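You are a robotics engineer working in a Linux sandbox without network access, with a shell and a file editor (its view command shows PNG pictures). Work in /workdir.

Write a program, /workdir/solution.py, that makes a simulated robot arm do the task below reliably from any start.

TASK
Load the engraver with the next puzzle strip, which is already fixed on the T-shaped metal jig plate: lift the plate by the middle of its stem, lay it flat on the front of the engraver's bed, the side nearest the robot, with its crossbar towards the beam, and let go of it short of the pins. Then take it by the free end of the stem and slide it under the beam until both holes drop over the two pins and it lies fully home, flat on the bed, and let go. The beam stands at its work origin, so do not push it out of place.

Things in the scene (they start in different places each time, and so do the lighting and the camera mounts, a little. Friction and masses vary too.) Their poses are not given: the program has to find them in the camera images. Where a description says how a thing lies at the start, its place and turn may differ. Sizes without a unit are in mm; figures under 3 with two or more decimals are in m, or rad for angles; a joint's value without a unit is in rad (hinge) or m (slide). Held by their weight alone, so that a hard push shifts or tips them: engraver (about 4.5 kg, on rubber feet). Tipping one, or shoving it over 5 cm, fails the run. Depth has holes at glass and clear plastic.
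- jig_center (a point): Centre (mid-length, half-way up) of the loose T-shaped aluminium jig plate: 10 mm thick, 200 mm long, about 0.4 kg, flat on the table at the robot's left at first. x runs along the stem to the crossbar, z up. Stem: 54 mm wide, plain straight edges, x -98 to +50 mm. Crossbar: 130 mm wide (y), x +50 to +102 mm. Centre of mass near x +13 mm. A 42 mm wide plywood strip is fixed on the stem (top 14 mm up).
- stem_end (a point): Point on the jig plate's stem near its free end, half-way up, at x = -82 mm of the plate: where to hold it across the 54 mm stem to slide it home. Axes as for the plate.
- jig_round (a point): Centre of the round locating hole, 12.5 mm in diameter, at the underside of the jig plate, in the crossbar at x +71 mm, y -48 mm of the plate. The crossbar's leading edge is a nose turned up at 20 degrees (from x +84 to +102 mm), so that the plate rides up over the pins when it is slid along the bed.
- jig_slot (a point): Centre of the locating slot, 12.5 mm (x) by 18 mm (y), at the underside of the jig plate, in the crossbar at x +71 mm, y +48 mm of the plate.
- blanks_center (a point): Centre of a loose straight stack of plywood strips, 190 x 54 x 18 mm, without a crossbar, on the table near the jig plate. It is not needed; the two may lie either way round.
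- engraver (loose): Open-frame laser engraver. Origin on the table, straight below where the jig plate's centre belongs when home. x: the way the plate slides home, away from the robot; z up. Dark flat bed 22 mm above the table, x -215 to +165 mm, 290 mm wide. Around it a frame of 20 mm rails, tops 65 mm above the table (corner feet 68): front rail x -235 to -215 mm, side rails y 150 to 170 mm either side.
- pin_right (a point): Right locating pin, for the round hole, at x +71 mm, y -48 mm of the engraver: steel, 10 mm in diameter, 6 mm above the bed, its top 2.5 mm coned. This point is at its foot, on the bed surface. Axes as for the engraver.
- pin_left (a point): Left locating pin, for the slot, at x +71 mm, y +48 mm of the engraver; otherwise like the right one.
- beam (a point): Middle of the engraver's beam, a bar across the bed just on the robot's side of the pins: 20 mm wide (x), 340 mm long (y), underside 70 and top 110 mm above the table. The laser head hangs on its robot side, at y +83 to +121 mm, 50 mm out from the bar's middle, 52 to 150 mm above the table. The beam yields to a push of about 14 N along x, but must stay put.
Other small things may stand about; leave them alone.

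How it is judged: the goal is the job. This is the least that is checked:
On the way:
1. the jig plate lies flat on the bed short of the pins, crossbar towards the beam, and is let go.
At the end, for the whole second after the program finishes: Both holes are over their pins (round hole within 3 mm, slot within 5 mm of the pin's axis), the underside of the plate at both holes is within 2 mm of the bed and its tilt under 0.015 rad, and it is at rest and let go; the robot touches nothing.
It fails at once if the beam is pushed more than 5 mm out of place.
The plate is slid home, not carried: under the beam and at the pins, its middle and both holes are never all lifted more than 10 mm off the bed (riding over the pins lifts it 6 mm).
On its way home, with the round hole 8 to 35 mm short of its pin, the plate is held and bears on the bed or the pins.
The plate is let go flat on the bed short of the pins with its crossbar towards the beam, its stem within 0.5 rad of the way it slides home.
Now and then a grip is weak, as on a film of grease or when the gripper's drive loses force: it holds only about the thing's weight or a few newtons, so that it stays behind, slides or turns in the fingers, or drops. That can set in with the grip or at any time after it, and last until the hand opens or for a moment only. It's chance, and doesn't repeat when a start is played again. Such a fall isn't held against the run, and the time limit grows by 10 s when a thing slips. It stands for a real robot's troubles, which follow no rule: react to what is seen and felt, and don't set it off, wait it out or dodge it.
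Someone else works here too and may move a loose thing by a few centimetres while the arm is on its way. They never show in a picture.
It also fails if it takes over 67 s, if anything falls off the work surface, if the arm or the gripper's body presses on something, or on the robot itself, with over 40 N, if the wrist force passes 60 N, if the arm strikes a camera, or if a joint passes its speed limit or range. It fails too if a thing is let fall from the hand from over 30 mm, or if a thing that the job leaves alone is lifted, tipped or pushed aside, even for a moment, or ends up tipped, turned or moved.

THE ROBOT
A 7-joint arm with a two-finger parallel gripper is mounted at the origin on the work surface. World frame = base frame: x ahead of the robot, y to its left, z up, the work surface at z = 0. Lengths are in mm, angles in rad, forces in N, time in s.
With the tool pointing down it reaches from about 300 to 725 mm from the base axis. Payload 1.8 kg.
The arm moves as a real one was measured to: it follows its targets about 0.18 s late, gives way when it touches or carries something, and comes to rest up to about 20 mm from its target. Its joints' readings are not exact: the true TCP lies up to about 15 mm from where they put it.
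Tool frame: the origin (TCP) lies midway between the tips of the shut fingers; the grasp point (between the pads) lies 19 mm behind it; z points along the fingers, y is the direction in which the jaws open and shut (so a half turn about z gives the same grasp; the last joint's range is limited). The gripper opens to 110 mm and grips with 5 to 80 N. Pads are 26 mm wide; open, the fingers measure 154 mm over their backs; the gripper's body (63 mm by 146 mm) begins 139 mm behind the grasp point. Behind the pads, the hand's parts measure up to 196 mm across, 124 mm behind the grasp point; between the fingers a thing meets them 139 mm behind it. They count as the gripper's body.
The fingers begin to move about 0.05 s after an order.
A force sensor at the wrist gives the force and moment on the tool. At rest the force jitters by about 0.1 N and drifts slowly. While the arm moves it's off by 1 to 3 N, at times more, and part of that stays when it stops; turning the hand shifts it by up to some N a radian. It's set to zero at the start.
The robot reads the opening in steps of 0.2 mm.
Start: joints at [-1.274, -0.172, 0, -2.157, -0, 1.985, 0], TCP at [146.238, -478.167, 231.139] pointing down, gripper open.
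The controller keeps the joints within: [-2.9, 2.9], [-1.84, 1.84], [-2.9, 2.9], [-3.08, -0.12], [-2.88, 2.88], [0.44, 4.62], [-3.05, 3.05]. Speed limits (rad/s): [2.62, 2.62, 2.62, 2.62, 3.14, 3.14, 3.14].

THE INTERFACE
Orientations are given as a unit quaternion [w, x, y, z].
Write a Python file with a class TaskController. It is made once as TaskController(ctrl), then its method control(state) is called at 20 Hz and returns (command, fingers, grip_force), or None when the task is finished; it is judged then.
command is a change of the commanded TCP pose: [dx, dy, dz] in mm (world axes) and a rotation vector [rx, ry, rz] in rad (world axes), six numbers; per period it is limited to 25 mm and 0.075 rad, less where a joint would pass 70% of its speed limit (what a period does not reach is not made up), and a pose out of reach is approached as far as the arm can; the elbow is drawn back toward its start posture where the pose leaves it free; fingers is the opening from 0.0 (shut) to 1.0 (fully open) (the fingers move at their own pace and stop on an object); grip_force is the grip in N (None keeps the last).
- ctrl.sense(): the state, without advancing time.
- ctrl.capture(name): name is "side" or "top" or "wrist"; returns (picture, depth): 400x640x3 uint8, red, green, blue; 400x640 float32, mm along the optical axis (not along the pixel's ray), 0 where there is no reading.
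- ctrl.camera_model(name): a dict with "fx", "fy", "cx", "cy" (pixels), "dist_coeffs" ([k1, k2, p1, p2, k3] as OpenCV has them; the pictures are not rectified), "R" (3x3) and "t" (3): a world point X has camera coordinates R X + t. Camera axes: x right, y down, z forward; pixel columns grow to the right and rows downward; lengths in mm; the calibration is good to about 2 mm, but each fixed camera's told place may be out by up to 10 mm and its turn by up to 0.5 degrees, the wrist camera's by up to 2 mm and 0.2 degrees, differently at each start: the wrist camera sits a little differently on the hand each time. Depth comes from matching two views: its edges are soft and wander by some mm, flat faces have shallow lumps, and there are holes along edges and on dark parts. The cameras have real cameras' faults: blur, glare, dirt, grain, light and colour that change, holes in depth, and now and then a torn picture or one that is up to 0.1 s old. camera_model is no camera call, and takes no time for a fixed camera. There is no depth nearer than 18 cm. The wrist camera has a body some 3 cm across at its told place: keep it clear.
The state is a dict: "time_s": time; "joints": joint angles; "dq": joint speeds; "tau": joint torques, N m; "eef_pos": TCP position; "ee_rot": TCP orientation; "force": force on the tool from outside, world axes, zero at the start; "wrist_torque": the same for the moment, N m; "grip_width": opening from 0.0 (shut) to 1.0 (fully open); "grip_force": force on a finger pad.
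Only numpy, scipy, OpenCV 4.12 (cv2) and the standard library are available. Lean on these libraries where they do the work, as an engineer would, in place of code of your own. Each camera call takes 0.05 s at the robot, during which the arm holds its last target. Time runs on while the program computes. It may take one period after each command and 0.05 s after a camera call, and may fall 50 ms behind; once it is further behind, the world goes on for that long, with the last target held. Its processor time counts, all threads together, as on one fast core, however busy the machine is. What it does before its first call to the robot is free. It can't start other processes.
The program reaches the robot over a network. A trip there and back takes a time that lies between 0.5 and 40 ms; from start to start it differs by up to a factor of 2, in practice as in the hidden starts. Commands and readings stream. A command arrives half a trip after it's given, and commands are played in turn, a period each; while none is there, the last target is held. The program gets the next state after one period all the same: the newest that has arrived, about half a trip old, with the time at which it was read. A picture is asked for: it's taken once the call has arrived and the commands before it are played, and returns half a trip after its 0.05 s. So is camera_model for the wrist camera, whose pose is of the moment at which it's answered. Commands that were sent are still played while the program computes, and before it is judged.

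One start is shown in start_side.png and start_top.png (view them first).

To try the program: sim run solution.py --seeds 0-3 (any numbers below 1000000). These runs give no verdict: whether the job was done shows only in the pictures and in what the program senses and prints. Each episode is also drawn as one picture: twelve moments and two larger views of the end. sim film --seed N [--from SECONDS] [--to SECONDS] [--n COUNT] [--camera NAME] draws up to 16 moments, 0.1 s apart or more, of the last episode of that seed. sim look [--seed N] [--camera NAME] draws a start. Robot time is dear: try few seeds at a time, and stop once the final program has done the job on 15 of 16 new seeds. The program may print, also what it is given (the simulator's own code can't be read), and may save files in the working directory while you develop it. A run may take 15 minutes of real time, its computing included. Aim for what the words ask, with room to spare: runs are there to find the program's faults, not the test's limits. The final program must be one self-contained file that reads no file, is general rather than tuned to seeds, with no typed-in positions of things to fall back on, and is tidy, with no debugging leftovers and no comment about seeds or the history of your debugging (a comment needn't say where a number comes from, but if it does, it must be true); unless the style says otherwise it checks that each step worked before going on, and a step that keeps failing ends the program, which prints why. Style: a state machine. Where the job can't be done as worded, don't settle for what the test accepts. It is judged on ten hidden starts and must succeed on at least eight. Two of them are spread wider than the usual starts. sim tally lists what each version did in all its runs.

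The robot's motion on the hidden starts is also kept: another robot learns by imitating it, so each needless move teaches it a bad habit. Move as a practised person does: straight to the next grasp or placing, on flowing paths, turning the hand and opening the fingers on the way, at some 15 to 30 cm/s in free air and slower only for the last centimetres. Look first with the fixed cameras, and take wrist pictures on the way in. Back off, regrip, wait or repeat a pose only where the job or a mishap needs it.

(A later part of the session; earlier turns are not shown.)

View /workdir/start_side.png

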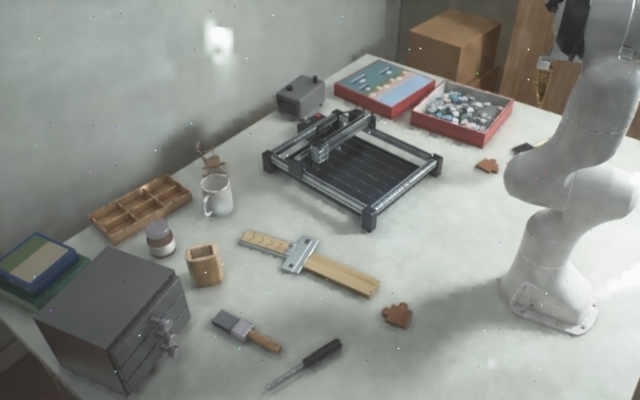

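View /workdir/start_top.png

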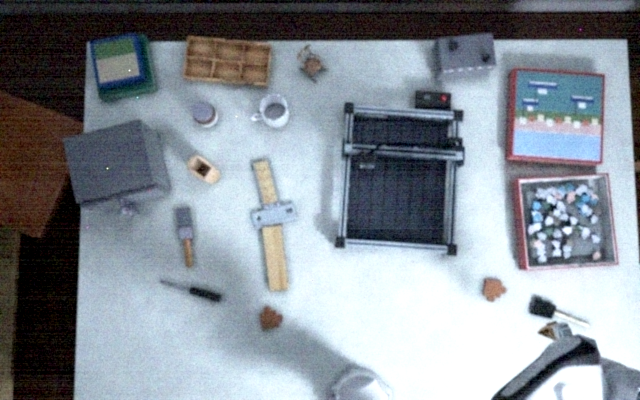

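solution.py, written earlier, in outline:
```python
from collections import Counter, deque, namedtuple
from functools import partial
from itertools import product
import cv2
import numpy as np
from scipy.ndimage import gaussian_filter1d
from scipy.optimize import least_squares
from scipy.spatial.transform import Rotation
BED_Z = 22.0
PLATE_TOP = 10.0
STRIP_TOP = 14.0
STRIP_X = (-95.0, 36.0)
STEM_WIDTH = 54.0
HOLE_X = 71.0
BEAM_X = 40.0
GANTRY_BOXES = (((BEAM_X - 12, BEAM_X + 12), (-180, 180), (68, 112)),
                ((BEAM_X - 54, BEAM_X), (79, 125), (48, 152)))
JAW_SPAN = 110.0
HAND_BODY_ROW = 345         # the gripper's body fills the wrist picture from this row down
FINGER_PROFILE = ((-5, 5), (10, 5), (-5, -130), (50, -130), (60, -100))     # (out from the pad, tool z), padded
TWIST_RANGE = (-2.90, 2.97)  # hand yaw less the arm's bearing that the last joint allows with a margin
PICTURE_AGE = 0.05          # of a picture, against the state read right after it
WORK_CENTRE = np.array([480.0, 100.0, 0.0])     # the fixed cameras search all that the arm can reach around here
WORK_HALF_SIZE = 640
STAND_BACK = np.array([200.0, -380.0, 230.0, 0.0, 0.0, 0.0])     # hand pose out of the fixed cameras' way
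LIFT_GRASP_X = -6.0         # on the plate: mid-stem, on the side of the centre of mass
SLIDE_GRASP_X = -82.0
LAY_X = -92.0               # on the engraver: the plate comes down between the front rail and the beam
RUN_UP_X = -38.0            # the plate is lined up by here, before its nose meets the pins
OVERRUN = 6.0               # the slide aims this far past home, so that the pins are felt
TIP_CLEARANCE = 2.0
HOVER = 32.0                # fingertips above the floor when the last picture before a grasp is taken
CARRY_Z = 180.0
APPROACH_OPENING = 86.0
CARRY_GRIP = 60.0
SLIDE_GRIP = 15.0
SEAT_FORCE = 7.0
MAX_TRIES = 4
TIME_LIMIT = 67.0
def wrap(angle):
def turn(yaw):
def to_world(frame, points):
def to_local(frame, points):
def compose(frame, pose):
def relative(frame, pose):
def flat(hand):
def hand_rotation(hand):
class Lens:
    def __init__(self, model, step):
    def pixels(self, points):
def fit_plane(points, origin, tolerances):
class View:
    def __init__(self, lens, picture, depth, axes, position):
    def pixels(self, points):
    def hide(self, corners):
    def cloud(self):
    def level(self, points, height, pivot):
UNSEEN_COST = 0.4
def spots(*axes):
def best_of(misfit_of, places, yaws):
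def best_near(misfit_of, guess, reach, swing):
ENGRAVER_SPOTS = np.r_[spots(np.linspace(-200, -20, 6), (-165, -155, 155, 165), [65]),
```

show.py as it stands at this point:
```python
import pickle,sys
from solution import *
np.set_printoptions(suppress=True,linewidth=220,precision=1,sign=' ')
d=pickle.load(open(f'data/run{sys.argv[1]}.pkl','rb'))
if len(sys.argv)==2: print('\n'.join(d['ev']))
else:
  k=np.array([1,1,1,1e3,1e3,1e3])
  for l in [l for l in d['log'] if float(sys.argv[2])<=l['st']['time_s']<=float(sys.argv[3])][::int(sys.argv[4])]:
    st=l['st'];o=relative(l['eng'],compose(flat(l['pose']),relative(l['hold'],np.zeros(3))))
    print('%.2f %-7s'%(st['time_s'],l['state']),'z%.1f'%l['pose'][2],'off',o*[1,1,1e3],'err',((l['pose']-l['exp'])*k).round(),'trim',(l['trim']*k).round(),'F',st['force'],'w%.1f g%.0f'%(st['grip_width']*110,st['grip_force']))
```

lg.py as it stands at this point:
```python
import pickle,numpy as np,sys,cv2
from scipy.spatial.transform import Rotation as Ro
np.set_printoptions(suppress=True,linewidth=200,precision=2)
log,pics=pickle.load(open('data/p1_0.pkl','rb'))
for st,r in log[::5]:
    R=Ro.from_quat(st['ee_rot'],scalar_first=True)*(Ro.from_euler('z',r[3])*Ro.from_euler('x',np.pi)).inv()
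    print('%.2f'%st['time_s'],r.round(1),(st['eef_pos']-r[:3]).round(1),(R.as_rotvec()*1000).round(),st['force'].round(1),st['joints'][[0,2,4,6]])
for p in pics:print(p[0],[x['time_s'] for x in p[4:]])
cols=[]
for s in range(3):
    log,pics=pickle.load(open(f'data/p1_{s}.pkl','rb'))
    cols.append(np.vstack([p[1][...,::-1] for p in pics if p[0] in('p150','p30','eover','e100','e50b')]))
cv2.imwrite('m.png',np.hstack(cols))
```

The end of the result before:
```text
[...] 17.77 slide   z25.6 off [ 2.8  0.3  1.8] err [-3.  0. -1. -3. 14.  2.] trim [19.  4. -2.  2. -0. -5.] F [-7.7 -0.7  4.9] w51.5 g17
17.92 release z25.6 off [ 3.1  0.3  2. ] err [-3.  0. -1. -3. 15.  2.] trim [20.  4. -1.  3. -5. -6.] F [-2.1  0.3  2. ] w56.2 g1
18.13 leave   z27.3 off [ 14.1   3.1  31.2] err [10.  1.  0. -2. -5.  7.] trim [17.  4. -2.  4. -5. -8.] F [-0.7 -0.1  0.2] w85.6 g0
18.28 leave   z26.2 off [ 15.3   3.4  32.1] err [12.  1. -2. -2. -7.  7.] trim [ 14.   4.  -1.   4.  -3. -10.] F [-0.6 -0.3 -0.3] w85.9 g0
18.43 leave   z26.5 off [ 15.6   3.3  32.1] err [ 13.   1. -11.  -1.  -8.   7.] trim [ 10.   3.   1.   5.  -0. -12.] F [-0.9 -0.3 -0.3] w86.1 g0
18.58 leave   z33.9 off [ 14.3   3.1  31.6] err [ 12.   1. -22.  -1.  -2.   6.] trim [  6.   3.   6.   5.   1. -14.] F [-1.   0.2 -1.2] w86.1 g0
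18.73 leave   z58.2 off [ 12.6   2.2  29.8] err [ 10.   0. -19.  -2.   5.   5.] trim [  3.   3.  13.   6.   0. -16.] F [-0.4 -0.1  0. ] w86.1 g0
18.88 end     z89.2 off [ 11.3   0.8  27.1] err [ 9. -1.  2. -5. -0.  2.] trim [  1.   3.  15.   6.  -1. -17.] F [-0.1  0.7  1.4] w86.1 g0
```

```bash
cd /workdir; cat > ov.py <<'E'
import pickle,sys
from solution import *
d=pickle.load(open(f'data/run{sys.argv[1]}.pkl','rb'));L=Lens(d['models']['wrist'],2);out=[]
for p in d['pics']:
    if p['n']!='wrist':continue
    v=View(L,p['im'],p['d'],*d['mount']);w=p['st']['grip_width']*55;v.clear[345:]=0
    for s in(-1,1):v.hide(np.array([(x,s*(w+o),z) for x in(-18,18) for o,z in FINGER_PROFILE]))
    im=p['im'][...,::-1].copy();cv2.drawContours(im,cv2.findContours(v.clear,1,1)[0],-1,(0,255,0),1)
    cv2.putText(im,'%s %.2f'%(p['state'],p['st']['time_s']),(5,390),0,.7,(0,0,255),2);out.append(im)
a=int(sys.argv[2]) if len(sys.argv)>2 else 0;out=out[a:a+12]
while len(out)%3:out.append(out[0]*0)
cv2.imwrite('m.png',np.vstack([np.hstack(out[i:i+3]) for i in range(0,len(out),3)]))
E
python3 ov.py 0
cat > idn.py <<'E'
import pickle
from solution import *
np.set_printoptions(suppress=True,linewidth=220,precision=3,sign=' ')
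DH=[(0,333,0),(0,0,-1),(0,316,1),(82.5,0,1),(-82.5,384,-1),(0,0,1),(88,0,1)]
def jac(q,tcp):
    R=np.eye(3);p=np.zeros(3);J=[]
    for (a,d,al),t in zip(DH,q):
        p=p+R[:,0]*a;R=R@Rotation.from_euler('XZ',[al*np.pi/2,t]).as_matrix();p=p+R[:,2]*d
        J.append(np.r_[np.cross(R[:,2],tcp-p),R[:,2]])
    return np.array(J).T,R.T@(tcp-p)
E=[];V=[];A=[];Q=[]
def add(sts,sent):
    t=np.array([s['time_s'] for s in sts]);q=np.array([s['joints'] for s in sts]);v=np.gradient(q,t,axis=0);a=np.gradient(v,t,axis=0)
    for i,(s,r) in enumerate(zip(sts,sent)):
        J,tool=jac(s['joints'],s['eef_pos'])
        e=np.r_[r[:3]-s['eef_pos'],(hand_rotation(r)*Rotation.from_quat(s['ee_rot'],scalar_first=True).inv()).as_rotvec()]
        if np.linalg.norm(s['force'])<3 and i>3 and t[i]-t[i-3]<.17:
            k=[0,1,3,4,5,6];E.append(np.linalg.solve(J[:,k],e));vv=v[i].copy();vv[0]+=vv[2];aa=a[i].copy();aa[0]+=aa[2];V.append(vv[k]);A.append(aa[k]);Q.append(q[i])
    print(tool)
for s in(1,2):
    log,_=pickle.load(open(f'data/p1_{s}.pkl','rb'));add([l[0] for l in log],[np.r_[l[1][:3],0.002,0.001,l[1][3]] for l in log])
    if s==1:n1=len(E)
n2=len(E)
log=pickle.load(open('data/run0.pkl','rb'))['log'];add([l['st'] for l in log[1:]],[l['sent'] for l in log[:-1]])
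E,V,A=map(np.array,(E,V,A));img=np.full((800,1500,3),255,'u1')
for j in range(6):
  for sl,col in((np.s_[:n1],(255,0,0)),(np.s_[n1:n2],(0,150,0)),(np.s_[n2:],(0,0,255))):
    e,v,a=E[sl,j],V[sl,j],A[sl,j];k=abs(v)>.015;M=np.c_[v,np.sign(v),a,v*0+1];c=np.linalg.lstsq(M[k],e[k],rcond=None)[0]
    print([1,2,4,5,6,7][j],c*[1,1e3,1,1e3],(e-M@c)[k].std()*1e3,k.sum())
    for x,y in zip(v,e-.16*v):cv2.circle(img,(int(j%3*500+250+240*np.tanh(x*6)),int(j//3*400+200-y*6000)),1,col,-1)
cv2.imwrite('m2.png',img)
E
python3 idn.py
```

View /workdir/m.png

View /workdir/m2.png

```text
[  0.   -0.  348.3]
[  0.   -0.  348.3]
[  0.   -0.  348.3]
1 [ 0.177  2.318  0.015  0.14 ] 2.3391574134287114 202
1 [ 0.175  1.476  0.015  3.109] 3.393103182046078 290
1 [ 0.174  8.799  0.012  4.608] 6.4092421790460845 123
2 [ 0.215 18.801  0.031 -6.906] 11.17744683271526 326
2 [ 0.234 17.128  0.029 -6.341] 12.236282454248052 342
2 [ 0.185 31.396  0.029 -8.24 ] 13.444641062796238 167
4 [  0.259  15.366   0.027   1.396] 12.90985572254571 313
4 [  0.266  15.34    0.023   0.231] 13.084555718459034 318
4 [  0.242  14.756   0.029   1.003] 14.344734529526448 168
5 [ 0.059 20.038  0.013 -3.526] 6.702767502724854 68
5 [ 0.135 15.911  0.007 -4.709] 4.405220666148572 189
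5 [ 0.175 13.508  0.011 -4.857] 5.800048635066295 81
6 [ 0.167 24.452  0.018 -7.449] 8.811861869169494 214
6 [ 0.16  25.333  0.017 -7.321] 10.723063399728858 242
6 [ 0.173 16.137  0.022 -0.549] 9.6398733500335 106
7 [ 0.208 15.233  0.014 -2.322] 3.4588539465539743 185
7 [  0.197  21.929   0.01    4.184] 4.859985212247677 264
7 [  0.204  17.943   0.013   1.584] 7.418034928650972 117
```

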